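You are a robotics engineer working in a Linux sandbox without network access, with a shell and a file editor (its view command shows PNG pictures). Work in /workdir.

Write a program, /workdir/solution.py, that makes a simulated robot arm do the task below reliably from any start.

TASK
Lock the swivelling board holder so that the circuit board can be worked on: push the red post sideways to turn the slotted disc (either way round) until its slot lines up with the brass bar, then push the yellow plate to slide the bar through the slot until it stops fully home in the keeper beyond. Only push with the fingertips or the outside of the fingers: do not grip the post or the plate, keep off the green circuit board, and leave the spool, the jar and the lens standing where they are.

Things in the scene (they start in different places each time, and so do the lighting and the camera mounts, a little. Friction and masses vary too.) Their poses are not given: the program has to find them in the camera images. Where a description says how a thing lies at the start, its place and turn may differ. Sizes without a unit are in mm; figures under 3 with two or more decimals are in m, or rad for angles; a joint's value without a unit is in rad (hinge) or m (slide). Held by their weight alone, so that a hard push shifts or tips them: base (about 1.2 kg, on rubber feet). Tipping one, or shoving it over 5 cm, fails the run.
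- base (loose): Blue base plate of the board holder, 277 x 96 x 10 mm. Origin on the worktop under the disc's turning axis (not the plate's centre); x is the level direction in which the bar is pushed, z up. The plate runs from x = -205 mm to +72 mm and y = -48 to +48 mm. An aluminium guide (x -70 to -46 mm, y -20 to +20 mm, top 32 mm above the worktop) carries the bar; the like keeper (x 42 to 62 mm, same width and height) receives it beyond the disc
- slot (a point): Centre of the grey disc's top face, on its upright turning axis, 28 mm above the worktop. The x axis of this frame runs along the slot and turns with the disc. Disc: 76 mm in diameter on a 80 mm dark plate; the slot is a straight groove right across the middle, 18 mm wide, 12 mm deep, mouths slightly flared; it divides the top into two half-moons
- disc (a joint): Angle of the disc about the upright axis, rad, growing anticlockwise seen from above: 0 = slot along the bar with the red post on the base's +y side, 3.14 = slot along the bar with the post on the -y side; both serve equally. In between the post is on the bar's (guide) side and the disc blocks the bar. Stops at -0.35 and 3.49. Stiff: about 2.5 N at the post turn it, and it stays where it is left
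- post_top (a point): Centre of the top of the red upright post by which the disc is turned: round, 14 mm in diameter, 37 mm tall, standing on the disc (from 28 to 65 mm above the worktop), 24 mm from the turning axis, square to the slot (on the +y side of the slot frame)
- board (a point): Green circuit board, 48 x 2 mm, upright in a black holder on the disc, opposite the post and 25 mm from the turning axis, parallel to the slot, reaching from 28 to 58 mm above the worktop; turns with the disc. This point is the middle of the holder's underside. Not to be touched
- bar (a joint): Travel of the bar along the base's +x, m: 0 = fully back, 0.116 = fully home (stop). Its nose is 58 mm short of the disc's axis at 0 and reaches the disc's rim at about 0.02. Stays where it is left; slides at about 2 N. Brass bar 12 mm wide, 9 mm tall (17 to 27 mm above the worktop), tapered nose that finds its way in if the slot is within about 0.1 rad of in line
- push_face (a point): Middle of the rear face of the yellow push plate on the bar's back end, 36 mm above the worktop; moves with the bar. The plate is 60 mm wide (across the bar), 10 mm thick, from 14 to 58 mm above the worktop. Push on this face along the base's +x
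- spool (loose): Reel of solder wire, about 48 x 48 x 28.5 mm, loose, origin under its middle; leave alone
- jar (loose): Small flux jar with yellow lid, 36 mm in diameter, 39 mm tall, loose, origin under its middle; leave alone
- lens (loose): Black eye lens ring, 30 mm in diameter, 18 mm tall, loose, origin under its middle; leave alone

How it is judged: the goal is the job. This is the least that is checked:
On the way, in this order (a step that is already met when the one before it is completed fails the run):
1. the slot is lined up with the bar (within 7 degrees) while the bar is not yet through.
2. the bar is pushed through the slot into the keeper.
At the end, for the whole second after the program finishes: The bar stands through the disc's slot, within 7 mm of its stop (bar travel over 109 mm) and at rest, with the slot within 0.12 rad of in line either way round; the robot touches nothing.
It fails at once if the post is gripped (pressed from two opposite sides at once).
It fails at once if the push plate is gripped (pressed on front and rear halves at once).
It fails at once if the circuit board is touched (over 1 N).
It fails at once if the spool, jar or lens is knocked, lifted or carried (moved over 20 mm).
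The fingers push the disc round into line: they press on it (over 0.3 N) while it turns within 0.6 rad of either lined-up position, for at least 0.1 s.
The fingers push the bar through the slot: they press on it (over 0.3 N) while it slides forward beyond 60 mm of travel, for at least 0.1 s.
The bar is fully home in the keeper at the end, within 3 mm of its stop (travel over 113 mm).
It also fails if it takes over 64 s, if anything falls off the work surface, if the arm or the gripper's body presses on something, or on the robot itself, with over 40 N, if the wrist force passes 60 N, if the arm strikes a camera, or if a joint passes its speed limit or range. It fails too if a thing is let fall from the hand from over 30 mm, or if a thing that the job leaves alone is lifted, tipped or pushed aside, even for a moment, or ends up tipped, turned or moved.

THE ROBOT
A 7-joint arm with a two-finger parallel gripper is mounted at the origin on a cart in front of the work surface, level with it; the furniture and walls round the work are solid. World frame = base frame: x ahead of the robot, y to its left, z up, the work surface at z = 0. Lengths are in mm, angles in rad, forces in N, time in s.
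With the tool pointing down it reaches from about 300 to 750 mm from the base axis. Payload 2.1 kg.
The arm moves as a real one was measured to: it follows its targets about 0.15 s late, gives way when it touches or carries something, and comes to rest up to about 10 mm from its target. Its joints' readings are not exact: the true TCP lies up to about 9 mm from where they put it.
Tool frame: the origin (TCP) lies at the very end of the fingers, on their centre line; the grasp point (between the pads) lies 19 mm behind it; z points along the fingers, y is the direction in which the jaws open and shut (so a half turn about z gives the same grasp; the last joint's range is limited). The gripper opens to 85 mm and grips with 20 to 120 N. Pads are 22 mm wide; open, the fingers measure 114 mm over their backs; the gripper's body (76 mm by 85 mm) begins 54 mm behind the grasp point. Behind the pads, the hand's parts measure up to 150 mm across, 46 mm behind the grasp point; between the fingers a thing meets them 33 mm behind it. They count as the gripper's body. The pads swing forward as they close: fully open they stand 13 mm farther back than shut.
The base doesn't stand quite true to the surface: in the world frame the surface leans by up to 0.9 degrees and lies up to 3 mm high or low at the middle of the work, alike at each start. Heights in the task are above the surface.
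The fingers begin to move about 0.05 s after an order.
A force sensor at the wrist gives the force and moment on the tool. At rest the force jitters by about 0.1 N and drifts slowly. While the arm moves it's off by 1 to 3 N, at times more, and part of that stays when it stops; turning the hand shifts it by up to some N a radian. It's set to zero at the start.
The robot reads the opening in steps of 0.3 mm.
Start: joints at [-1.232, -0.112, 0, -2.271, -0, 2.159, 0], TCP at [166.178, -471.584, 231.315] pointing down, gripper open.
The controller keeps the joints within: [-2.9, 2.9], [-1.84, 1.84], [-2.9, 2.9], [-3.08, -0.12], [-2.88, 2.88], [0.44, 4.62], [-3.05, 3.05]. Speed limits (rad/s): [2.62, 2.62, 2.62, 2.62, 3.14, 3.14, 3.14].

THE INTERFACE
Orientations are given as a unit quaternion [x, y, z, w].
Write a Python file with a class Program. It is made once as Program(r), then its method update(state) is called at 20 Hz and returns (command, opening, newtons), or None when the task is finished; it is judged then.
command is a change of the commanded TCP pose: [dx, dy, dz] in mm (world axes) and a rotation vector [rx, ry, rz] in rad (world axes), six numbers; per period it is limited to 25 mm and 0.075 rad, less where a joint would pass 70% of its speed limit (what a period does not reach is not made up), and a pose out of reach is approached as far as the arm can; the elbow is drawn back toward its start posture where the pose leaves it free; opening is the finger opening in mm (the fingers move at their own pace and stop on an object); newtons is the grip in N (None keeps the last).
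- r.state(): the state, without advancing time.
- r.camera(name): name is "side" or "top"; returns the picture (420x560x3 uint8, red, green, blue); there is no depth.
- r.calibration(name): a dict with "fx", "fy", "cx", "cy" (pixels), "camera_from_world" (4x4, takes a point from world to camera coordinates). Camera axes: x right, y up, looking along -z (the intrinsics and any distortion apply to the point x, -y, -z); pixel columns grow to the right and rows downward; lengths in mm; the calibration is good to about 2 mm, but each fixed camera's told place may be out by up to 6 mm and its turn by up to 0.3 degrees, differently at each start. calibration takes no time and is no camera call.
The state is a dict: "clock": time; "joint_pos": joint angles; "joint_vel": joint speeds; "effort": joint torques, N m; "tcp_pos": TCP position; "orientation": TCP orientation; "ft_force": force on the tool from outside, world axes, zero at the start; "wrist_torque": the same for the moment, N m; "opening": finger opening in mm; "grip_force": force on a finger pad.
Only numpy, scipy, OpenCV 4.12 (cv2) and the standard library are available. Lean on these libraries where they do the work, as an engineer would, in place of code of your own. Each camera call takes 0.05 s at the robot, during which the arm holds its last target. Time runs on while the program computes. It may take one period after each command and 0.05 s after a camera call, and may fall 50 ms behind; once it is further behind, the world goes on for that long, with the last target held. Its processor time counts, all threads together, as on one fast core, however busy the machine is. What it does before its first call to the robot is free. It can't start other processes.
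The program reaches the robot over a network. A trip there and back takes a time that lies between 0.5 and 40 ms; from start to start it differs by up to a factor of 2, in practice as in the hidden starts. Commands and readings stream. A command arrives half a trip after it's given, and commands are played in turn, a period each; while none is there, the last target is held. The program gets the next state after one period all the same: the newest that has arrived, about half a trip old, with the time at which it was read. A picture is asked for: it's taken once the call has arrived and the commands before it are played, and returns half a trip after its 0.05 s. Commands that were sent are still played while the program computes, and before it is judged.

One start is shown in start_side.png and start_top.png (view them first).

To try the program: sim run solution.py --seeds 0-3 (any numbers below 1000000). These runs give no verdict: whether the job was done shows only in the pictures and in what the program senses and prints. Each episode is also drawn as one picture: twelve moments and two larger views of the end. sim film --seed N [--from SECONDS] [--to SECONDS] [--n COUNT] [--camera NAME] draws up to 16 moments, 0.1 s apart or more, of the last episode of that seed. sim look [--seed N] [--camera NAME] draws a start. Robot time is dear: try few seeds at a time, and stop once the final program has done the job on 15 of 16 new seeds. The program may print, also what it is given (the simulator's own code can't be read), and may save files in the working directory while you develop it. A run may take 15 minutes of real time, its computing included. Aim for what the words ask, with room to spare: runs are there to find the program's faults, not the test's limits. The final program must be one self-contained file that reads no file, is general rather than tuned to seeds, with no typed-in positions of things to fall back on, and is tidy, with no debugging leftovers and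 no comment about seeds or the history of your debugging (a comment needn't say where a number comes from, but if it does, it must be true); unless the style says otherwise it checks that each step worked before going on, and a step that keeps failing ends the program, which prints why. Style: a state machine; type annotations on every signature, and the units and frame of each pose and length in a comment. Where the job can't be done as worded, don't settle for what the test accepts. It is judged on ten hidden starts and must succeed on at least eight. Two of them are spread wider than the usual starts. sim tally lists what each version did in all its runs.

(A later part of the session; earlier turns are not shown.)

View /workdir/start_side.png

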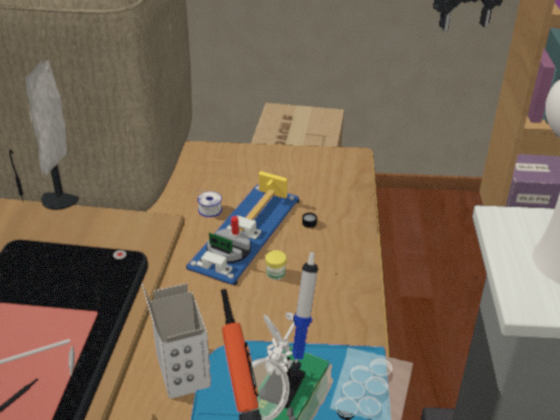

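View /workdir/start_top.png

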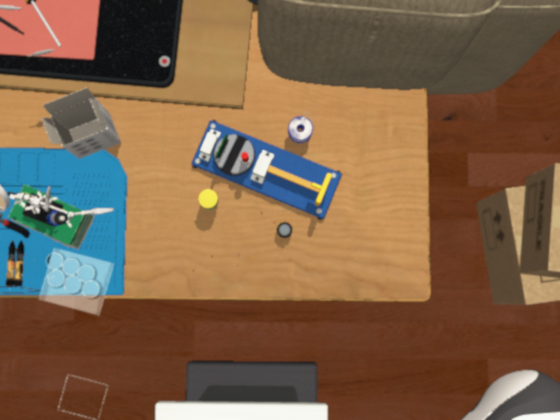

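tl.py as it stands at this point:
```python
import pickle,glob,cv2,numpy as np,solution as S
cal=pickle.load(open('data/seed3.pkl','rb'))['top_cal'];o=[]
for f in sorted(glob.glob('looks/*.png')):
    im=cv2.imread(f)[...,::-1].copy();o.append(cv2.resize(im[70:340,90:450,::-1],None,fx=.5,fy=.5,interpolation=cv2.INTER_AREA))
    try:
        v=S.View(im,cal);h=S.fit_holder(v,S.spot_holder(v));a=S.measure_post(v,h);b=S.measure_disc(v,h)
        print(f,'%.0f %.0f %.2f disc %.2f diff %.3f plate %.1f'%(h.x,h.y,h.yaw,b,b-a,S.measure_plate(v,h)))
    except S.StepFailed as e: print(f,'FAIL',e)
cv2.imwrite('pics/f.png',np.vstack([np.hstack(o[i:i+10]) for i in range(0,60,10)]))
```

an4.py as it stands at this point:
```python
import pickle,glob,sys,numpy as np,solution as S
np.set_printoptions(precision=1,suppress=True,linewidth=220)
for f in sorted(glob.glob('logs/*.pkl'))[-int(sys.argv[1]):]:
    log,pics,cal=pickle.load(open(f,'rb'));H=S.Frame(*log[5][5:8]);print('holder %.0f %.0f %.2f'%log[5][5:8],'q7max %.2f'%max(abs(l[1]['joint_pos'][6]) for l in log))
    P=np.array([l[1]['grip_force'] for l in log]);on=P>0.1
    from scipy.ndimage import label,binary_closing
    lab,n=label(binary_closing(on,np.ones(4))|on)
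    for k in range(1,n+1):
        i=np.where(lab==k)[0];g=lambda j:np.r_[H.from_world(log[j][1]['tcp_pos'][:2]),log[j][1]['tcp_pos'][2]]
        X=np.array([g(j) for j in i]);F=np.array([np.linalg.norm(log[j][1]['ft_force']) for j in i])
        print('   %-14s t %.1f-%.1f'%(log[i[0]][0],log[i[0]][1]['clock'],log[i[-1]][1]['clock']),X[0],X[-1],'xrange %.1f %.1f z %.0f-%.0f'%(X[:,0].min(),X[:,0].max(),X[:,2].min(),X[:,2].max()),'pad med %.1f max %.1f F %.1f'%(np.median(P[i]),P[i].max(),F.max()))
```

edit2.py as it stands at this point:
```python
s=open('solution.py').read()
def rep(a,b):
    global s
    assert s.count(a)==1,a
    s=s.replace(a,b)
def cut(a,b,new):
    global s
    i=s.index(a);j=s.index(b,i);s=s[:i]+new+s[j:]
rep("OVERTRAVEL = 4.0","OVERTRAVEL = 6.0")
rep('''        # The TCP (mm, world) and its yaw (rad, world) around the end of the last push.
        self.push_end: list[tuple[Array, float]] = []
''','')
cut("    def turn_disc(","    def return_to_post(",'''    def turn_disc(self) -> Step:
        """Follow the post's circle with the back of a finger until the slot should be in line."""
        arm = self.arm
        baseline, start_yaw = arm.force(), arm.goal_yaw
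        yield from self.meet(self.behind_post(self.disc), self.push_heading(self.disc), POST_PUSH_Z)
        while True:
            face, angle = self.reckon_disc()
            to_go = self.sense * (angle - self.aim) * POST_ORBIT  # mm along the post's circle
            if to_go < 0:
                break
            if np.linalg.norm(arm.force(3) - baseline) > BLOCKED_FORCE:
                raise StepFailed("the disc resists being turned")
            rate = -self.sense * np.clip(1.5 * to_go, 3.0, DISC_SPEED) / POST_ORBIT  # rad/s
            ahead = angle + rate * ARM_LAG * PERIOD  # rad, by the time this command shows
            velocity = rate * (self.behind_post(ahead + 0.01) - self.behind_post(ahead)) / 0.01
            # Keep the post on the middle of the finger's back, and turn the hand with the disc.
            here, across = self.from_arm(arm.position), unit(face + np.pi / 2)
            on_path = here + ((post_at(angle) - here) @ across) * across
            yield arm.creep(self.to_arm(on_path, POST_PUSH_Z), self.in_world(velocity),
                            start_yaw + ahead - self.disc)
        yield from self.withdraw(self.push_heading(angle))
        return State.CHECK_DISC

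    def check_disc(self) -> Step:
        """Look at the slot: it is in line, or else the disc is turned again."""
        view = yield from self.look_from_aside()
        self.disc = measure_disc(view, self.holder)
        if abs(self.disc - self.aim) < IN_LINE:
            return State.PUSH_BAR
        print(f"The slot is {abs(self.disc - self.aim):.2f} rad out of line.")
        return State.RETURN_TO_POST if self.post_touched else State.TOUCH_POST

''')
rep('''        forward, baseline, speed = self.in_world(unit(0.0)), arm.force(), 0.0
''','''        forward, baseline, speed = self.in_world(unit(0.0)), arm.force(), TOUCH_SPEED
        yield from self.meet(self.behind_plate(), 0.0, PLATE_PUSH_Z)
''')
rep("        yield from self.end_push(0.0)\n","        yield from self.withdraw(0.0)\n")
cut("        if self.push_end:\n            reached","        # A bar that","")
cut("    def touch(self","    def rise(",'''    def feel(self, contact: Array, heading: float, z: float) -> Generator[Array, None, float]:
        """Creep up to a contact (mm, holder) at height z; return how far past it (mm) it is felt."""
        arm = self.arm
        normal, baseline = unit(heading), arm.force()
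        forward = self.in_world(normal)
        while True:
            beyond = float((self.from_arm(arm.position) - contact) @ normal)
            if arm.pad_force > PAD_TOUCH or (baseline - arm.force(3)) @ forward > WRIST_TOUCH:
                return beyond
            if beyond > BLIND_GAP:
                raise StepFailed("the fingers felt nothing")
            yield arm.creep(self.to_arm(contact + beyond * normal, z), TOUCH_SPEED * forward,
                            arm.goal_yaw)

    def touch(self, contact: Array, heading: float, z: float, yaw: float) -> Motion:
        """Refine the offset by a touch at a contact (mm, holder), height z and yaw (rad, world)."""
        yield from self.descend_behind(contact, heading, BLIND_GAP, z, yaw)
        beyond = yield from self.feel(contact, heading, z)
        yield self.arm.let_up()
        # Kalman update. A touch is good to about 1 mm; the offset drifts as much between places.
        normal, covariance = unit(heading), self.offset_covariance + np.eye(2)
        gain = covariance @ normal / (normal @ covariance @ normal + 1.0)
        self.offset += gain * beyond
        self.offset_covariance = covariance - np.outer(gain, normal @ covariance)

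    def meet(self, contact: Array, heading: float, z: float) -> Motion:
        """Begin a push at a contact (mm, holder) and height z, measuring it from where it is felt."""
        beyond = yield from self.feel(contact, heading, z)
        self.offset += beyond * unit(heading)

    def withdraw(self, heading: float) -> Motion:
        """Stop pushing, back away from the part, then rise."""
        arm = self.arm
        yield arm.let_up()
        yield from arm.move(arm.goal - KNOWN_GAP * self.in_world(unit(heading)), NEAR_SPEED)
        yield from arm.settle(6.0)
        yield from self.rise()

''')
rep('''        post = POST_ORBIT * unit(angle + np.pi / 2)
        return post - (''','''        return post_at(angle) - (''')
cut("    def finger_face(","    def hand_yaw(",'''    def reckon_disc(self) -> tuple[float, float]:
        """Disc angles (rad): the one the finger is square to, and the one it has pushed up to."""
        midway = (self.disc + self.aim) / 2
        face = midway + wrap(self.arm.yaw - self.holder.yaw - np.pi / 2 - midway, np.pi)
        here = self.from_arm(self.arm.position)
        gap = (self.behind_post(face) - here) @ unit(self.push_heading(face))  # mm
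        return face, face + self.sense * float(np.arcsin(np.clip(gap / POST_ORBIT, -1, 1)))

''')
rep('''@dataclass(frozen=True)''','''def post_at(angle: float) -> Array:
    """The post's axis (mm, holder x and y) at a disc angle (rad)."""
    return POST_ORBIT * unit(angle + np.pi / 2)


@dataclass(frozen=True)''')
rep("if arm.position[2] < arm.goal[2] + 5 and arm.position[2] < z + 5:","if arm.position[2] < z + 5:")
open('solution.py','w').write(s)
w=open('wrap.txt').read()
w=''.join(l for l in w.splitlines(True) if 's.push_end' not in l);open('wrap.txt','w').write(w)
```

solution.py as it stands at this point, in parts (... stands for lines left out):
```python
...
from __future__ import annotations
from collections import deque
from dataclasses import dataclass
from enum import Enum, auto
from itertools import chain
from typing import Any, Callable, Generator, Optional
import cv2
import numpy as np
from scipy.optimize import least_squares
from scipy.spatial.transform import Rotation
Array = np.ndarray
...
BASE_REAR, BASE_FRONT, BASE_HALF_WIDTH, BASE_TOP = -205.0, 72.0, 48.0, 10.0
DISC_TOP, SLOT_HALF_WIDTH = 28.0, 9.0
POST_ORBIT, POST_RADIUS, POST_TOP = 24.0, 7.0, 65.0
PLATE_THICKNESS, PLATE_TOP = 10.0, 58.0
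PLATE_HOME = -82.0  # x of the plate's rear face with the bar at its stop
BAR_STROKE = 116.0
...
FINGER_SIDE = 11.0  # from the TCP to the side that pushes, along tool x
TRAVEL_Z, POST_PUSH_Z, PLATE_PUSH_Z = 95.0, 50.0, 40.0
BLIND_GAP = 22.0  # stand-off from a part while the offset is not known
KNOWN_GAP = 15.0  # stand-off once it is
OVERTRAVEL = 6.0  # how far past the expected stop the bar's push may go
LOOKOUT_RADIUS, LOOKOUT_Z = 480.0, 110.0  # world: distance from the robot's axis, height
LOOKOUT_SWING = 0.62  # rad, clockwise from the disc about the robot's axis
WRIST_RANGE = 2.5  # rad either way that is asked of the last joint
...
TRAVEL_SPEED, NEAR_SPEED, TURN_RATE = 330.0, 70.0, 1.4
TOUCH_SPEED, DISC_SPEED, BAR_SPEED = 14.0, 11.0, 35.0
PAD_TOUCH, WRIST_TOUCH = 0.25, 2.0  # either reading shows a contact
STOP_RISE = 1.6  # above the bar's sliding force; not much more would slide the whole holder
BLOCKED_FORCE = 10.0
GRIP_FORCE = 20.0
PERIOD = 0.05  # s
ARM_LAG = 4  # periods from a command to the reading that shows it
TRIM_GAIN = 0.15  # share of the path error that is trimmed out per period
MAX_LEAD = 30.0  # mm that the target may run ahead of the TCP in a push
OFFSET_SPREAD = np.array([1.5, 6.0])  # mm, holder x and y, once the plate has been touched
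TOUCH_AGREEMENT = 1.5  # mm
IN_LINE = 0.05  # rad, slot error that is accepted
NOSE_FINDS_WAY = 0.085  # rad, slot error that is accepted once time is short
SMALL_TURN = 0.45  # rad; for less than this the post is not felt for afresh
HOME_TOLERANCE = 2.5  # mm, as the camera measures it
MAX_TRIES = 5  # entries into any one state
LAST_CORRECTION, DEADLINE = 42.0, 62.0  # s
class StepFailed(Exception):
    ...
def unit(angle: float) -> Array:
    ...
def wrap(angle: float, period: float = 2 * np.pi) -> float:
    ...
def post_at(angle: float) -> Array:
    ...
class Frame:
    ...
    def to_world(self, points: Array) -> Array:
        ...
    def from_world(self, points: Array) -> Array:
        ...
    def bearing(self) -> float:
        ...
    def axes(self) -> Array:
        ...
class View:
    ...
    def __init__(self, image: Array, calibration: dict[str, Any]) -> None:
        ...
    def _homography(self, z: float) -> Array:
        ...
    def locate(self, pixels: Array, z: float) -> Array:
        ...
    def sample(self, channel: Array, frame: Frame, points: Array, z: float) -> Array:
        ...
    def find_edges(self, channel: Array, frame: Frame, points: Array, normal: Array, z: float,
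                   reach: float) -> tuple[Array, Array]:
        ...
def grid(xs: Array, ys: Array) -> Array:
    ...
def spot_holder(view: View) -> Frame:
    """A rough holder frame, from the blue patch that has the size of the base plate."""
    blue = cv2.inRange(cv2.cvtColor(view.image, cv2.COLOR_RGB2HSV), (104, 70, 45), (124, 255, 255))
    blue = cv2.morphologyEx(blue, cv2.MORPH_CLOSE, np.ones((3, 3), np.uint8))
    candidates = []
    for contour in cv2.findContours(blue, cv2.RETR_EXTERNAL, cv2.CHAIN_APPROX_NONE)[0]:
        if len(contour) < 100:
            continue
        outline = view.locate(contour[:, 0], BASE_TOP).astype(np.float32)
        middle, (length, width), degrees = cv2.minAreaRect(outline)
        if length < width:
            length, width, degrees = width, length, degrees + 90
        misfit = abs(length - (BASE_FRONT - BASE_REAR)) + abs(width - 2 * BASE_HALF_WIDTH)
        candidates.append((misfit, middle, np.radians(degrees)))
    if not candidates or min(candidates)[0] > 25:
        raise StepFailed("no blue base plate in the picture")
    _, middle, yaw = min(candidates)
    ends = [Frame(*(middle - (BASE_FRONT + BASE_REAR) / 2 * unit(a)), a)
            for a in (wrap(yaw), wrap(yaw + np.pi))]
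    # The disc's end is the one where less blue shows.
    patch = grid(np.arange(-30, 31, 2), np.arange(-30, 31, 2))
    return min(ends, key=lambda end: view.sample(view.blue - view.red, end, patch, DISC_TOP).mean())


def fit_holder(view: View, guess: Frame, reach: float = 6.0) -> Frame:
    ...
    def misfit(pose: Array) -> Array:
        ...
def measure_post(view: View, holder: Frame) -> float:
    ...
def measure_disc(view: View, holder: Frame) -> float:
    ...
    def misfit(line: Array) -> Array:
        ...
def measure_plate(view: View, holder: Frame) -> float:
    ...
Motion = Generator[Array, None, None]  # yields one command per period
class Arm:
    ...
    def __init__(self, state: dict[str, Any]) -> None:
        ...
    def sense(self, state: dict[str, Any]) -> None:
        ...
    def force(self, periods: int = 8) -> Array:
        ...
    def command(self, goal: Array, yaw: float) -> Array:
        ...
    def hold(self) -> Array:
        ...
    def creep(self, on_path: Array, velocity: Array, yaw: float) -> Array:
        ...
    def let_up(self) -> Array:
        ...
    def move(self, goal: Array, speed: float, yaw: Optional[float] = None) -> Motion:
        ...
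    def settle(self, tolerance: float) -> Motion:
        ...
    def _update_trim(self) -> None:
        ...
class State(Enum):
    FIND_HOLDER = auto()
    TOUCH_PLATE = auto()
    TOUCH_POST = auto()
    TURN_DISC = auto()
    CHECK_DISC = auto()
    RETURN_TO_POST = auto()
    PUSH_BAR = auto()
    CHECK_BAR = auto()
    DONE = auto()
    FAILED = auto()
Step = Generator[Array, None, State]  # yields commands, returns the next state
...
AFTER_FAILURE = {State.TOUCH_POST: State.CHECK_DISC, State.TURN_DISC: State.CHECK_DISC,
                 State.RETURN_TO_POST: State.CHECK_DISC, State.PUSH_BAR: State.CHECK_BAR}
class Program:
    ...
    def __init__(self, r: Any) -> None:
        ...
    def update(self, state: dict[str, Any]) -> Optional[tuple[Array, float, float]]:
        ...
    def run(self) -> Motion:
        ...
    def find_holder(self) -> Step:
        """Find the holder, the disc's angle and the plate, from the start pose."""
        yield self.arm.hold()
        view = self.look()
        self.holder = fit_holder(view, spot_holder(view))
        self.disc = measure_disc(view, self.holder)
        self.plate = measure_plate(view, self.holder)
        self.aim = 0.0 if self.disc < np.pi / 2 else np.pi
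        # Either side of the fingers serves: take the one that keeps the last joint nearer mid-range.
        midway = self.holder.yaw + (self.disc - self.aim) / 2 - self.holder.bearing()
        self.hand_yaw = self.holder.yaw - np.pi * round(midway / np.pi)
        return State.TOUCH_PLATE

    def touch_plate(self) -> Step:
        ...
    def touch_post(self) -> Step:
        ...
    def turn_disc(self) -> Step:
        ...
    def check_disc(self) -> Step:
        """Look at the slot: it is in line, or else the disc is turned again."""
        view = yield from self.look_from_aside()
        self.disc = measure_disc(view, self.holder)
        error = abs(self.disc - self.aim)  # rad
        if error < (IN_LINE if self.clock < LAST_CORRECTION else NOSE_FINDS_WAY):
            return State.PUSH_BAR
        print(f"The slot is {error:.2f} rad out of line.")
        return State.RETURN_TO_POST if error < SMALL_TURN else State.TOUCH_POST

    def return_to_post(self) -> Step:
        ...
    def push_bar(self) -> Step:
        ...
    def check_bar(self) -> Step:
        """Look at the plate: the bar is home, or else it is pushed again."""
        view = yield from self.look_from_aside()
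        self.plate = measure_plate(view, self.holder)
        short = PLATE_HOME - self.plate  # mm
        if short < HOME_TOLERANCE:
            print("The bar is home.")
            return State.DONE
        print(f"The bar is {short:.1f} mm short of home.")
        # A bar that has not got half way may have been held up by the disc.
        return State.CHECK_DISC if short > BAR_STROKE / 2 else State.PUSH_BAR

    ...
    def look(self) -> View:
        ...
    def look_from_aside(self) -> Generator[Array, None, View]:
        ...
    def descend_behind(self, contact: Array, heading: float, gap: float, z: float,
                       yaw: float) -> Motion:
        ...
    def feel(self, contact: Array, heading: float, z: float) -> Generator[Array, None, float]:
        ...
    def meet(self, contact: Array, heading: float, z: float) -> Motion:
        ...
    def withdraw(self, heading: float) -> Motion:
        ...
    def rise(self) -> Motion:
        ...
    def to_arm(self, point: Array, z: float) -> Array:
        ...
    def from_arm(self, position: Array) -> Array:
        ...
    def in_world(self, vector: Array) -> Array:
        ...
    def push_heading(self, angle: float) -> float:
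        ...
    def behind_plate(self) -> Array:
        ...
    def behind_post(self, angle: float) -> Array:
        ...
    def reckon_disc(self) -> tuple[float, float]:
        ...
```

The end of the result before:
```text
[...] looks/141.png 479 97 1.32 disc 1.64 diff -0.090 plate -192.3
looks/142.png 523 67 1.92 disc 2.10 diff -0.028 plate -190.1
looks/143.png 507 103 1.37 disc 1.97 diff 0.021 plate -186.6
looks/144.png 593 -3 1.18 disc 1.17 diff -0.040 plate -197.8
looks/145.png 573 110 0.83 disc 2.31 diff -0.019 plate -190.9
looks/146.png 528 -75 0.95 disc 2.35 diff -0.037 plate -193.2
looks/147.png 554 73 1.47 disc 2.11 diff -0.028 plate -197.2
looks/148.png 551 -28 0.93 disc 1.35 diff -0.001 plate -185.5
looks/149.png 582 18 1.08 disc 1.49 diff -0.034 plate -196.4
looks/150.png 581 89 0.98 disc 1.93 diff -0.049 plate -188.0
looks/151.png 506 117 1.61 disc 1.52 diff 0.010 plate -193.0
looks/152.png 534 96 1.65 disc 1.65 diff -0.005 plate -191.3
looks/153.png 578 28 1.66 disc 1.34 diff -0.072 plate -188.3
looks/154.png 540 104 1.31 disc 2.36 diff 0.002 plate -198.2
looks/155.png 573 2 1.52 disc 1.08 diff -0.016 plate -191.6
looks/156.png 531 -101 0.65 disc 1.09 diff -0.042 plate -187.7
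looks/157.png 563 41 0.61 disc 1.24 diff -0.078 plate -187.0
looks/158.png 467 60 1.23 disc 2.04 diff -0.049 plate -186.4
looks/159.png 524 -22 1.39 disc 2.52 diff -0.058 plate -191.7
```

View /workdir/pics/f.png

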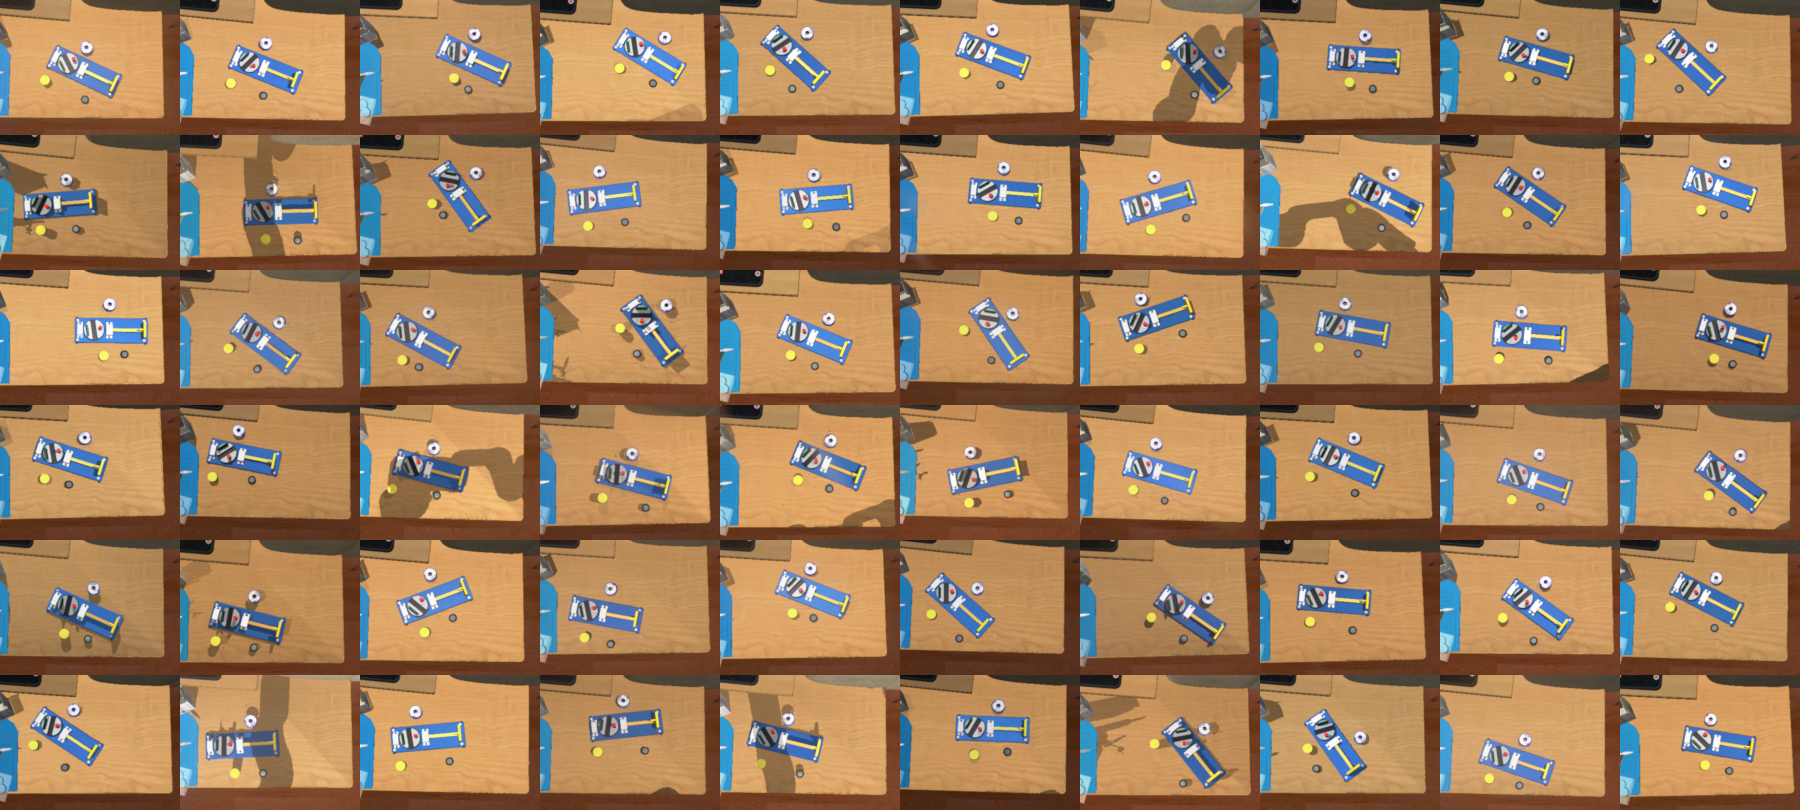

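```bash
cd /workdir; cat > edit5.py <<'E'
exec(open('edit2.py').read().split('rep("OVERTRAVEL')[0])
cut("    blue = cv2.inRange(","        if len(contour) < 100",'''    hsv = cv2.cvtColor(view.image, cv2.COLOR_RGB2HSV)
    contours = []
    for lowest_hue in (102, 104, 106):  # the light decides which one parts it from the cyan mat
        blue = cv2.inRange(hsv, (lowest_hue, 70, 45), (124, 255, 255))
        blue = cv2.morphologyEx(blue, cv2.MORPH_CLOSE, np.ones((3, 3), np.uint8))
        contours += cv2.findContours(blue, cv2.RETR_EXTERNAL, cv2.CHAIN_APPROX_NONE)[0]
    candidates = []
    for contour in contours:
''')
rep("self.holder = fit_holder(view, spot_holder(view))","self.holder = fit_holder(view, fit_holder(view, spot_holder(view), reach=20.0))")
rep('''print("The bar is home.")''','''print(f"The bar is home ({-short:+.1f} mm by the camera).")''')
rep('''            return State.PUSH_BAR
        print(f"The slot is {error''','''            print(f"The slot is in line (to {error:.3f} rad).")
            return State.PUSH_BAR
        print(f"The slot is {error''')
open('solution.py','w').write(s)
E
python3 edit5.py; python3 tl.py | grep -c FAIL; cat solution.py wrap.txt > dbg.py; sim run dbg.py --seeds 110-111; sim run dbg.py --seeds 106; sim run dbg.py --seeds 126; python3 an4.py 4; awk 'length>100{print FILENAME": "FNR": "length}' solution.py; sed -n '1,65p;/^class State/,$p' solution.py
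```

```text
0
seed 110: ran (42.33 s)
  peaks (forces smoothed over 0.04 s; joint_speed as a share of its limit): {'wrist_N': 6.13, 'joint_speed': 0.29}
  printed:
      0.0 TOUCH_PLATE    disc 1.062 aim 0.00 plate -187.4 off [0. 0.] holder 514.4 117.4 1.675 
      7.7 TOUCH_POST     disc 1.062 aim 0.00 plate -187.4 off [-2.3  0. ] holder 514.4 117.4 1.675 
     15.4 TURN_DISC      disc 1.062 aim 0.00 plate -187.4 off [ -2.8 -15.4] holder 514.4 117.4 1.675 
     20.7 CHECK_DISC     disc 1.062 aim 0.00 plate -187.4 off [ -2.8 -15.4] holder 514.4 117.4 1.675 
    The slot is 0.10 rad out of line.
     22.1 RETURN_TO_POST disc 0.099 aim 0.00 plate -187.4 off [ -2.8 -15.4] holder 514.4 117.4 1.675 
     24.8 TURN_DISC      disc 0.099 aim 0.00 plate -187.4 off [ -2.8 -15.4] holder 514.4 117.4 1.675 
     29.0 CHECK_DISC     disc 0.099 aim 0.00 plate -187.4 off [ -0.  -15.1] holder 514.4 117.4 1.675 
    The slot is in line (to 0.016 rad).
     30.5 PUSH_BAR       disc -0.016 aim 0.00 plate -187.4 off [ -0.  -15.1] holder 514.4 117.4 1.675 
     39.8 CHECK_BAR      disc -0.016 aim 0.00 plate -187.4 off [ -2.1 -15.1] holder 514.4 117.4 1.675 
    The bar is home (-0.4 mm by the camera).
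     41.0 DONE           disc -0.016 aim 0.00 plate -82.4 off [ -2.1 -15.1] holder 514.4 117.5 1.675 
seed 111: ran (42.23 s)
  peaks (forces smoothed over 0.04 s; joint_speed as a share of its limit): {'wrist_N': 5.11, 'joint_speed': 0.55}
  printed:
      0.0 TOUCH_PLATE    disc 2.091 aim 3.14 plate -195.0 off [0. 0.] holder 503.0 -17.0 1.567 
      8.6 TOUCH_POST     disc 2.091 aim 3.14 plate -195.0 off [0.8 0. ] holder 503.0 -17.0 1.567 
     14.7 TURN_DISC      disc 2.091 aim 3.14 plate -195.0 off [ 1.1 -8.5] holder 503.0 -17.0 1.567 
     19.8 CHECK_DISC     disc 2.091 aim 3.14 plate -195.0 off [ 1.1 -8.5] holder 503.0 -17.0 1.567 
    The slot is 0.15 rad out of line.
     21.4 RETURN_TO_POST disc 2.994 aim 3.14 plate -195.0 off [ 1.1 -8.5] holder 503.0 -17.1 1.567 
     24.1 TURN_DISC      disc 2.994 aim 3.14 plate -195.0 off [ 1.1 -8.5] holder 503.0 -17.1 1.567 
     28.4 CHECK_DISC     disc 2.994 aim 3.14 plate -195.0 off [ 4.4 -9. ] holder 503.0 -17.1 1.567 
    The slot is in line (to 0.016 rad).
     29.9 PUSH_BAR       disc 3.125 aim 3.14 plate -195.0 off [ 4.4 -9. ] holder 503.0 -17.2 1.567 
     39.6 CHECK_BAR      disc 3.125 aim 3.14 plate -195.0 off [ 1.3 -9. ] holder 503.0 -17.2 1.567 
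    The bar is home (-0.5 mm by the camera).
     40.9 DONE           disc 3.125 aim 3.14 plate -82.5 off [ 1.3 -9. ] holder 503.0 -16.4 1.567 
seed 110 drawn, picture: /workdir/pics/film_30_110.png
seed 111 drawn, picture: /workdir/pics/film_30_111.png
2 run
seed 106: ran (31.74 s)
  peaks (forces smoothed over 0.04 s; joint_speed as a share of its limit): {'wrist_N': 5.41, 'joint_speed': 0.53}
  printed:
      0.0 TOUCH_PLATE    disc 2.475 aim 3.14 plate -196.2 off [0. 0.] holder 588.9 -145.7 0.712 
      7.8 TOUCH_POST     disc 2.475 aim 3.14 plate -196.2 off [5.2 0. ] holder 588.9 -145.7 0.712 
     14.2 TURN_DISC      disc 2.475 aim 3.14 plate -196.2 off [ 5.7 -7. ] holder 588.9 -145.7 0.712 
     17.7 CHECK_DISC     disc 2.475 aim 3.14 plate -196.2 off [ 5.7 -7. ] holder 588.9 -145.7 0.712 
    The slot is in line (to 0.033 rad).
     19.4 PUSH_BAR       disc 3.109 aim 3.14 plate -196.2 off [ 5.7 -7. ] holder 588.9 -145.7 0.713 
     29.0 CHECK_BAR      disc 3.109 aim 3.14 plate -196.2 off [ 5.4 -7. ] holder 588.9 -145.7 0.713 
    The bar is home (-1.3 mm by the camera).
     30.4 DONE           disc 3.109 aim 3.14 plate -83.3 off [ 5.4 -7. ] holder 588.9 -145.7 0.713 
seed 106 drawn, picture: /workdir/pics/film_31_106.png
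1 run
seed 126: ran (42.92 s)
  peaks (forces smoothed over 0.04 s; joint_speed as a share of its limit): {'wrist_N': 5.68, 'joint_speed': 0.36}
  printed:
      0.0 TOUCH_PLATE    disc 0.840 aim 0.00 plate -195.8 off [0. 0.] holder 572.2 36.8 1.884 
      7.6 TOUCH_POST     disc 0.840 aim 0.00 plate -195.8 off [-2.7  0. ] holder 572.2 36.8 1.884 
     14.3 TURN_DISC      disc 0.840 aim 0.00 plate -195.8 off [-2.8 -2.2] holder 572.2 36.8 1.884 
     19.0 CHECK_DISC     disc 0.840 aim 0.00 plate -195.8 off [-2.8 -2.2] holder 572.2 36.8 1.884 
    The slot is 0.11 rad out of line.
     20.6 RETURN_TO_POST disc 0.114 aim 0.00 plate -195.8 off [-2.8 -2.2] holder 572.2 36.8 1.884 
     23.4 TURN_DISC      disc 0.114 aim 0.00 plate -195.8 off [-2.8 -2.2] holder 572.2 36.8 1.884 
     28.1 CHECK_DISC     disc 0.114 aim 0.00 plate -195.8 off [-0.4 -1.9] holder 572.2 36.8 1.884 
    The slot is in line (to 0.014 rad).
     29.7 PUSH_BAR       disc 0.014 aim 0.00 plate -195.8 off [-0.4 -1.9] holder 572.2 36.8 1.884 
     40.1 CHECK_BAR      disc 0.014 aim 0.00 plate -195.8 off [-2.7 -1.9] holder 572.2 36.8 1.884 
    The bar is home (-0.4 mm by the camera).
     41.5 DONE           disc 0.014 aim 0.00 plate -82.4 off [-2.7 -1.9] holder 572.0 37.3 1.884 
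seed 126 drawn, picture: /workdir/pics/film_32_126.png
1 run
holder 503 -17 1.57 q7max 2.20
   TOUCH_PLATE    t 7.3-7.4 [-205.2    0.1   39.7] [-205.2    0.1   39.8] xrange -205.2 -205.2 z 40-40 pad med 0.9 max 1.0 F 2.4
   TOUCH_POST     t 13.2-13.4 [-25.6  -2.9  49.8] [-25.8  -3.   49.8] xrange -25.8 -25.6 z 50-50 pad med 1.1 max 1.3 F 3.4
   TURN_DISC      t 14.7-18.7 [-28.8  -4.9  51.1] [-16.8 -33.1  49.9] xrange -28.8 -16.6 z 50-51 pad med 1.3 max 1.6 F 5.6
   TURN_DISC      t 25.6-27.3 [-17.3 -31.2  49. ] [-13.6 -31.9  50.5] xrange -17.3 -13.4 z 49-50 pad med 1.6 max 1.7 F 4.7
   PUSH_BAR       t 33.5-38.5 [-204.9  -10.3   36.7] [-89.2  -8.9  39.6] xrange -204.9 -89.0 z 37-41 pad med 1.1 max 2.4 F 5.0
holder 514 117 1.67 q7max 1.65
   TOUCH_PLATE    t 6.4-6.5 [-200.7    0.9   40.4] [-200.7    1.    40.4] xrange -200.7 -200.7 z 40-40 pad med 0.7 max 0.7 F 1.7
   TOUCH_POST     t 11.9-12.0 [-38.7 -13.9  50.8] [-38.8 -13.9  50.8] xrange -38.8 -38.7 z 51-51 pad med 0.7 max 0.9 F 1.8
   TOUCH_POST     t 13.8-14.0 [-32.1 -19.8  47.7] [-32.4 -19.7  47.5] xrange -32.4 -32.1 z 48-48 pad med 0.3 max 0.6 F 2.1
   TURN_DISC      t 15.4-19.5 [-32.2 -19.6  47.4] [-20.4   8.9  50.1] xrange -33.3 -20.4 z 47-50 pad med 1.6 max 2.1 F 6.7
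   TURN_DISC      t 26.3-27.9 [-20.3   6.6  50.1] [-17.8   8.9  50.2] xrange -20.4 -17.8 z 50-50 pad med 1.1 max 1.2 F 3.0
   PUSH_BAR       t 34.0-38.6 [-200.7  -17.7   38.9] [-94.1 -14.2  39.4] xrange -200.7 -93.8 z 39-40 pad med 1.1 max 2.4 F 4.8
holder 589 -146 0.71 q7max 1.55
   TOUCH_PLATE    t 6.5-6.6 [-202.1    0.1   40. ] [-202.    0.   40.] xrange -202.1 -202.0 z 40-40 pad med 1.0 max 1.0 F 3.8
   TOUCH_POST     t 11.9-12.1 [-20.3 -10.9  49.8] [-20.6 -11.1  49.8] xrange -20.6 -20.3 z 50-50 pad med 1.1 max 1.5 F 4.2
   TOUCH_POST     t 14.1-16.7 [-23.  -14.3  53.6] [-12.2 -30.3  49. ] xrange -23.0 -12.1 z 49-54 pad med 1.3 max 1.6 F 6.3
   PUSH_BAR       t 23.2-27.9 [-201.8   -7.    40.5] [-86.5  -7.5  40.2] xrange -201.8 -86.3 z 40-41 pad med 1.1 max 2.4 F 7.2
holder 572 37 1.88 q7max 1.27
   TOUCH_PLATE    t 6.3-6.4 [-209.5    0.3   39.6] [-209.5    0.4   39.7] xrange -209.5 -209.5 z 40-40 pad med 0.7 max 1.0 F 1.8
   TOUCH_POST     t 12.2-12.4 [-33.6   1.4  49.8] [-34.3   1.8  49.3] xrange -34.3 -33.6 z 49-50 pad med 0.6 max 0.9 F 1.7
   TURN_DISC      t 14.3-17.9 [-32.3   0.   46.4] [-20.5  22.3  50. ] xrange -33.0 -20.5 z 46-50 pad med 1.6 max 2.0 F 5.8
   TURN_DISC      t 25.1-27.0 [-21.   20.1  50.8] [-18.2  22.3  50.1] xrange -21.0 -18.2 z 50-51 pad med 1.2 max 1.3 F 4.1
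   PUSH_BAR       t 34.0-39.0 [-209.5   -2.5   40.4] [-93.9  -1.3  40. ] xrange -209.5 -93.5 z 40-41 pad med 1.1 max 2.3 F 4.6
solution.py: 222: 101
solution.py: 394: 101
solution.py: 442: 101
solution.py: 567: 101
solution.py: 592: 101
solution.py: 606: 102
"""Lock the swivelling board holder: turn its disc into line, then slide the bar home.

The top camera finds the holder and checks each push; the shut fingers do the pushing.
The camera and the arm disagree by up to a finger's width, so a light touch on the plate
and more on the post measure that offset before the disc is turned.

Lengths are in mm, angles in rad, forces in N and times in s. Frames:
  world   the robot's base frame, z up, worktop at z = 0.
  holder  origin on the worktop under the disc's axis, x along the bar's travel, z up.
"""
from __future__ import annotations

from collections import deque
from dataclasses import dataclass
from enum import Enum, auto
from itertools import chain
from typing import Any, Callable, Generator, Optional

import cv2
import numpy as np
from scipy.optimize import least_squares
from scipy.spatial.transform import Rotation

Array = np.ndarray

# The holder (mm, holder frame).
BASE_REAR, BASE_FRONT, BASE_HALF_WIDTH, BASE_TOP = -205.0, 72.0, 48.0, 10.0
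DISC_TOP, SLOT_HALF_WIDTH = 28.0, 9.0
POST_ORBIT, POST_RADIUS, POST_TOP = 24.0, 7.0, 65.0
PLATE_THICKNESS, PLATE_TOP = 10.0, 58.0
PLATE_HOME = -82.0  # x of the plate's rear face with the bar at its stop
BAR_STROKE = 116.0

# The shut fingers (mm; heights are those of the TCP above the worktop).
FINGER_SIDE = 11.0  # from the TCP to the side that pushes, along tool x
TRAVEL_Z, POST_PUSH_Z, PLATE_PUSH_Z = 95.0, 50.0, 40.0
BLIND_GAP = 22.0  # stand-off from a part while the offset is not known
KNOWN_GAP = 15.0  # stand-off once it is
OVERTRAVEL = 6.0  # how far past the expected stop the bar's push may go
LOOKOUT_RADIUS, LOOKOUT_Z = 480.0, 110.0  # world: distance from the robot's axis, height
LOOKOUT_SWING = 0.62  # rad, clockwise from the disc about the robot's axis
WRIST_RANGE = 2.5  # rad either way that is asked of the last joint

# Speeds (mm/s, rad/s) and forces (N).
TRAVEL_SPEED, NEAR_SPEED, TURN_RATE = 330.0, 70.0, 1.4
TOUCH_SPEED, DISC_SPEED, BAR_SPEED = 14.0, 11.0, 35.0
PAD_TOUCH, WRIST_TOUCH = 0.25, 2.0  # either reading shows a contact
STOP_RISE = 1.6  # above the bar's sliding force; not much more would slide the whole holder
BLOCKED_FORCE = 10.0
GRIP_FORCE = 20.0

PERIOD = 0.05  # s
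ARM_LAG = 4  # periods from a command to the reading that shows it
TRIM_GAIN = 0.15  # share of the path error that is trimmed out per period
MAX_LEAD = 30.0  # mm that the target may run ahead of the TCP in a push
OFFSET_SPREAD = np.array([1.5, 6.0])  # mm, holder x and y, once the plate has been touched
TOUCH_AGREEMENT = 1.5  # mm
IN_LINE = 0.05  # rad, slot error that is accepted
NOSE_FINDS_WAY = 0.085  # rad, slot error that is accepted once time is short
SMALL_TURN = 0.45  # rad; for less than this the post is not felt for afresh
HOME_TOLERANCE = 2.5  # mm, as the camera measures it
MAX_TRIES = 5  # entries into any one state
LAST_CORRECTION, DEADLINE = 42.0, 62.0  # s


class State(Enum):
    FIND_HOLDER = auto()
    TOUCH_PLATE = auto()
    TOUCH_POST = auto()
    TURN_DISC = auto()
    CHECK_DISC = auto()
    RETURN_TO_POST = auto()
    PUSH_BAR = auto()
    CHECK_BAR = auto()
    DONE = auto()
    FAILED = auto()


Step = Generator[Array, None, State]  # yields commands, returns the next state

# A failed step that may have moved a part is followed by a fresh look; the rest are repeated.
AFTER_FAILURE = {State.TOUCH_POST: State.CHECK_DISC, State.TURN_DISC: State.CHECK_DISC,
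                 State.RETURN_TO_POST: State.CHECK_DISC, State.PUSH_BAR: State.CHECK_BAR}


class Program:
    """The state machine."""

    def __init__(self, r: Any) -> None:
        self.robot = r
        self.calibration = r.calibration("top")
        self.arm = Arm(r.state())
        self.clock = 0.0  # s
        self.holder: Frame  # found by the camera, and refitted at every look
        self.disc = 0.0  # rad, as last seen
        self.plate = 0.0  # mm, holder x of the plate's rear face, as last seen
        self.aim = 0.0  # rad, the lined-up angle that the disc is turned to
        self.hand_yaw = 0.0  # rad, world: the yaw at which the fingers push along the holder's x
        self.sense = 1.0  # +1 while the disc is turned clockwise, -1 anticlockwise
        self.offset = np.zeros(2)  # mm, holder x and y: what the arm reads less what the camera sees
        # More stand-off and more height (mm), taken on after the fingers have landed on a part.
        self.extra_gap, self.extra_z = 0.0, 0.0
        self.state = State.FIND_HOLDER
        self.machine = self.run()

    def update(self, state: dict[str, Any]) -> Optional[tuple[Array, float, float]]:
        """One period: the command, the opening (mm) and the grip (N), or None at the end."""
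        self.arm.sense(state)
        self.clock = state["clock"]
        if self.clock > DEADLINE:
            print(f"Stopped: out of time in {self.state.name}.")
            return None
        command = next(self.machine, None)
        return None if command is None else (command, 0.0, GRIP_FORCE)

    def run(self) -> Motion:
        """Run the states until the job is done or one of them keeps failing."""
        steps: dict[State, Callable[[], Step]] = {
            State.FIND_HOLDER: self.find_holder, State.TOUCH_PLATE: self.touch_plate,
            State.TOUCH_POST: self.touch_post, State.TURN_DISC: self.turn_disc,
            State.CHECK_DISC: self.check_disc, State.RETURN_TO_POST: self.return_to_post,
            State.PUSH_BAR: self.push_bar, State.CHECK_BAR: self.check_bar}
        tries = dict.fromkeys(steps, 0)
        while self.state in steps:
            tries[self.state] += 1
            if tries[self.state] > MAX_TRIES:
                print(f"Stopped: no way past {self.state.name} in {MAX_TRIES} tries.")
                self.state = State.FAILED
                break
            try:
                self.state = yield from steps[self.state]()
            except StepFailed as failure:
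                print(f"{self.state.name} failed: {failure}.")
                yield self.arm.let_up()
                yield from self.rise()
                self.state = AFTER_FAILURE.get(self.state, self.state)

    # States

    def find_holder(self) -> Step:
        """Find the holder, the disc's angle and the plate, from the start pose."""
        yield self.arm.hold()
        view = self.look()
        self.holder = fit_holder(view, fit_holder(view, spot_holder(view), reach=20.0))
        self.disc = measure_disc(view, self.holder)
        self.plate = measure_plate(view, self.holder)
        self.aim = 0.0 if self.disc < np.pi / 2 else np.pi
        # Either side of the fingers serves: take the one that keeps the last joint nearer mid-range.
        midway = self.holder.yaw + (self.disc - self.aim) / 2 - self.holder.bearing()
        self.hand_yaw = self.holder.yaw - np.pi * round(midway / np.pi)
        return State.TOUCH_PLATE

    def touch_plate(self) -> Step:
        """Touch the plate's wide rear face, to learn the offset along the holder's x."""
        contact = self.behind_plate()
        yield from self.descend_behind(contact, 0.0, BLIND_GAP, PLATE_PUSH_Z, self.hand_yaw)
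        yield from self.meet(contact, 0.0, PLATE_PUSH_Z)
        yield from self.withdraw(0.0)
        return State.TOUCH_POST

    def touch_post(self) -> Step:
        """Touch the post from behind, to learn the rest of the offset.

        The fingers' side is narrow and a glancing touch comes late, so they are centred and
        the touch repeated until the post is felt where it is expected.
        """
        self.sense = 1.0 if self.disc > self.aim else -1.0
        heading, contact = self.push_heading(self.disc), self.behind_post(self.disc)
        normal = unit(heading)
        # A touch's error is shared out between x and y by how uncertain each still is.
        share = OFFSET_SPREAD ** 2 * normal / (OFFSET_SPREAD ** 2 @ normal ** 2)
        yield from self.descend_behind(contact, heading, BLIND_GAP, POST_PUSH_Z,
                                       self.hand_yaw + self.disc - self.aim)
        for _ in range(MAX_TRIES):
            beyond = yield from self.feel(contact, heading, POST_PUSH_Z)
            self.offset += beyond * share
            if abs(beyond) < TOUCH_AGREEMENT:
                return State.TURN_DISC
            yield self.arm.let_up()
            yield from self.arm.move(self.arm.goal - 6.0 * self.in_world(normal), NEAR_SPEED)
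            yield from self.arm.move(self.to_arm(contact - 7.0 * normal, POST_PUSH_Z), NEAR_SPEED)
            yield from self.arm.settle(3.0)
        raise StepFailed("the touches on the post do not agree")

    def turn_disc(self) -> Step:
        """Follow the post's circle with the fingers' side until the slot should be in line."""
        arm = self.arm
        baseline, start_yaw = arm.force(), arm.goal_yaw
        yield from self.meet(self.behind_post(self.disc), self.push_heading(self.disc), POST_PUSH_Z)
        while True:
            face, angle = self.reckon_disc()
            to_go = self.sense * (angle - self.aim) * POST_ORBIT  # mm along the post's circle
            if to_go < 0:
                break
            if np.linalg.norm(arm.force(3) - baseline) > BLOCKED_FORCE:
                raise StepFailed("the disc resists being turned")
            rate = -self.sense * np.clip(1.5 * to_go, 3.0, DISC_SPEED) / POST_ORBIT  # rad/s
            ahead = angle + rate * ARM_LAG * PERIOD  # rad, by the time this command shows
            velocity = rate * (self.behind_post(ahead + 0.01) - self.behind_post(ahead)) / 0.01
            # Keep the post on the middle of the fingers' side, and turn the hand with the disc.
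            here, across = self.from_arm(arm.position), unit(face + np.pi / 2)
            on_path = here + ((post_at(angle) - here) @ across) * across
            yield arm.creep(self.to_arm(on_path, POST_PUSH_Z), self.in_world(velocity),
                            start_yaw + ahead - self.disc)
        yield from self.withdraw(self.push_heading(angle))
        return State.CHECK_DISC

    def check_disc(self) -> Step:
        """Look at the slot: it is in line, or else the disc is turned again."""
        view = yield from self.look_from_aside()
        self.disc = measure_disc(view, self.holder)
        error = abs(self.disc - self.aim)  # rad
        if error < (IN_LINE if self.clock < LAST_CORRECTION else NOSE_FINDS_WAY):
            print(f"The slot is in line (to {error:.3f} rad).")
            return State.PUSH_BAR
        print(f"The slot is {error:.2f} rad out of line.")
        return State.RETURN_TO_POST if error < SMALL_TURN else State.TOUCH_POST

    def return_to_post(self) -> Step:
        """Bring the fingers behind the post again for a correction, either way round."""
        self.sense = 1.0 if self.disc > self.aim else -1.0
        yield from self.descend_behind(self.behind_post(self.disc), self.push_heading(self.disc),
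                                       KNOWN_GAP, POST_PUSH_Z, self.hand_yaw + self.disc - self.aim)
        return State.TURN_DISC

    def push_bar(self) -> Step:
        """Push the plate until the force rises or the fingers are just past the expected stop."""
        arm = self.arm
        yield from self.descend_behind(self.behind_plate(), 0.0, KNOWN_GAP, PLATE_PUSH_Z,
                                       self.hand_yaw)
        forward, baseline, speed = self.in_world(unit(0.0)), arm.force(), TOUCH_SPEED
        yield from self.meet(self.behind_plate(), 0.0, PLATE_PUSH_Z)
        sliding: list[float] = []  # N, the resistance while the bar slides
        while True:
            x = self.from_arm(arm.position)[0]
            to_go = PLATE_HOME - FINGER_SIDE - x  # mm
            resistance = float((baseline - arm.force(3)) @ forward)
            if x > self.behind_plate()[0] + 2.0:
                sliding.append(resistance)
            # Faster motion makes the reading rougher, so the limit is tight only near home.
            rise = STOP_RISE if to_go < 10.0 else 1.5 * STOP_RISE
            limit = np.median(sliding) + rise if len(sliding) > 5 else BLOCKED_FORCE
            if resistance > limit or to_go < -OVERTRAVEL:
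                break
            speed = min(speed + 4.0, float(np.clip(2.0 * (to_go - 2.0), 7.0, BAR_SPEED)))
            yield arm.creep(self.to_arm(np.array([x, 0.0]), PLATE_PUSH_Z), speed * forward,
                            arm.goal_yaw)
        yield from self.withdraw(0.0)
        return State.CHECK_BAR

    def check_bar(self) -> Step:
        """Look at the plate: the bar is home, or else it is pushed again."""
        view = yield from self.look_from_aside()
        self.plate = measure_plate(view, self.holder)
        short = PLATE_HOME - self.plate  # mm
        if short < HOME_TOLERANCE:
            print(f"The bar is home ({-short:+.1f} mm by the camera).")
            return State.DONE
        print(f"The bar is {short:.1f} mm short of home.")
        # A bar that has not got half way may have been held up by the disc.
        return State.CHECK_DISC if short > BAR_STROKE / 2 else State.PUSH_BAR

    # Moves shared by the states. Headings (rad) are those of a push, in the holder frame.

    def look(self) -> View:
        """A picture from the top camera."""
        return View(self.robot.camera("top"), self.calibration)

    def look_from_aside(self) -> Generator[Array, None, View]:
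        """Swing the arm out of the camera's way, take a picture and refit the holder frame."""
        bearing = self.holder.bearing() - LOOKOUT_SWING
        yaw = min(self.hand_yaw, bearing + WRIST_RANGE)
        yield from self.arm.move(np.r_[LOOKOUT_RADIUS * unit(bearing), LOOKOUT_Z], TRAVEL_SPEED, yaw)
        yield from self.arm.settle(20.0)
        view = self.look()
        self.holder = fit_holder(view, fit_holder(view, self.holder, reach=20.0))
        return view

    def descend_behind(self, contact: Array, heading: float, gap: float, z: float,
                       yaw: float) -> Motion:
        """Come down to height z, a gap before a contact (mm, holder), at a yaw (rad, world)."""
        arm = self.arm
        spot = contact - (gap + self.extra_gap) * unit(heading)
        yield from arm.move(self.to_arm(spot, TRAVEL_Z), TRAVEL_SPEED, yaw)
        yield from arm.settle(5.0)
        baseline = arm.force()
        for command in chain(arm.move(self.to_arm(spot, z), NEAR_SPEED), arm.settle(4.0)):
            yield command
            if arm.pad_force > 4 * PAD_TOUCH or arm.force(1)[2] - baseline[2] > BLOCKED_FORCE:
                # Low down it is the guide or the keeper, higher up the part that is to be pushed.
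                if arm.position[2] < z + 5:
                    self.extra_z += 4.0
                else:
                    self.extra_gap += 8.0
                raise StepFailed("the fingers came down on something")

    def feel(self, contact: Array, heading: float, z: float) -> Generator[Array, None, float]:
        """Creep up to a contact (mm, holder) at height z; return how far past it (mm) it is felt."""
        arm = self.arm
        normal, baseline = unit(heading), arm.force()
        forward = self.in_world(normal)
        while True:
            beyond = float((self.from_arm(arm.position) - contact) @ normal)
            if arm.pad_force > PAD_TOUCH or (baseline - arm.force(3)) @ forward > WRIST_TOUCH:
                return beyond
            if beyond > BLIND_GAP:
                raise StepFailed("the fingers felt nothing")
            yield arm.creep(self.to_arm(contact + beyond * normal, z), TOUCH_SPEED * forward,
                            arm.goal_yaw)

    def meet(self, contact: Array, heading: float, z: float) -> Motion:
        """Creep up to a contact (mm, holder) at height z, and correct the offset along the way in."""
        beyond = yield from self.feel(contact, heading, z)
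        self.offset += beyond * unit(heading)

    def withdraw(self, heading: float) -> Motion:
        """Stop pushing, back away from the part, then rise."""
        arm = self.arm
        yield arm.let_up()
        yield from arm.move(arm.goal - KNOWN_GAP * self.in_world(unit(heading)), NEAR_SPEED)
        yield from arm.settle(6.0)
        yield from self.rise()

    def rise(self) -> Motion:
        """Go straight up until the fingers are clear of everything on the holder."""
        height = max(TRAVEL_Z + self.extra_z, self.arm.goal[2])  # mm, world
        yield from self.arm.move(np.r_[self.arm.goal[:2], height], TRAVEL_SPEED / 2)
        for _ in range(ARM_LAG):
            yield self.arm.hold()

    # Geometry

    def to_arm(self, point: Array, z: float) -> Array:
        """What the arm reads (mm, world) with its TCP at a point (mm, holder) and height z."""
        return np.r_[self.holder.to_world(point + self.offset), z + self.extra_z]

    def from_arm(self, position: Array) -> Array:
        """Where the TCP is (mm, holder x and y) when the arm reads a position (mm, world)."""
        return self.holder.from_world(position[:2]) - self.offset

    def in_world(self, vector: Array) -> Array:
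        """A level vector (x, y) of the holder frame as (x, y, z) in the world."""
        return np.r_[vector @ self.holder.axes(), 0.0]

    def push_heading(self, angle: float) -> float:
        """The direction (rad, holder) in which the post is pushed at a disc angle (rad)."""
        return angle if self.sense > 0 else angle + np.pi

    def behind_plate(self) -> Array:
        """The TCP (mm, holder x and y) with the fingers' side against the plate."""
        return np.array([self.plate - FINGER_SIDE, 0.0])

    def behind_post(self, angle: float) -> Array:
        """The TCP (mm, holder x and y) with the fingers' side against the post at a disc angle."""
        return post_at(angle) - (POST_RADIUS + FINGER_SIDE) * unit(self.push_heading(angle))

    def reckon_disc(self) -> tuple[float, float]:
        """Disc angles (rad): the one the fingers are square to, and the one they have reached."""
        midway = (self.disc + self.aim) / 2
        face = midway + wrap(self.arm.yaw - self.holder.yaw - midway, np.pi)
        here = self.from_arm(self.arm.position)
        gap = (self.behind_post(face) - here) @ unit(self.push_heading(face))  # mm
        return face, face + self.sense * float(np.arcsin(np.clip(gap / POST_ORBIT, -1, 1)))
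```

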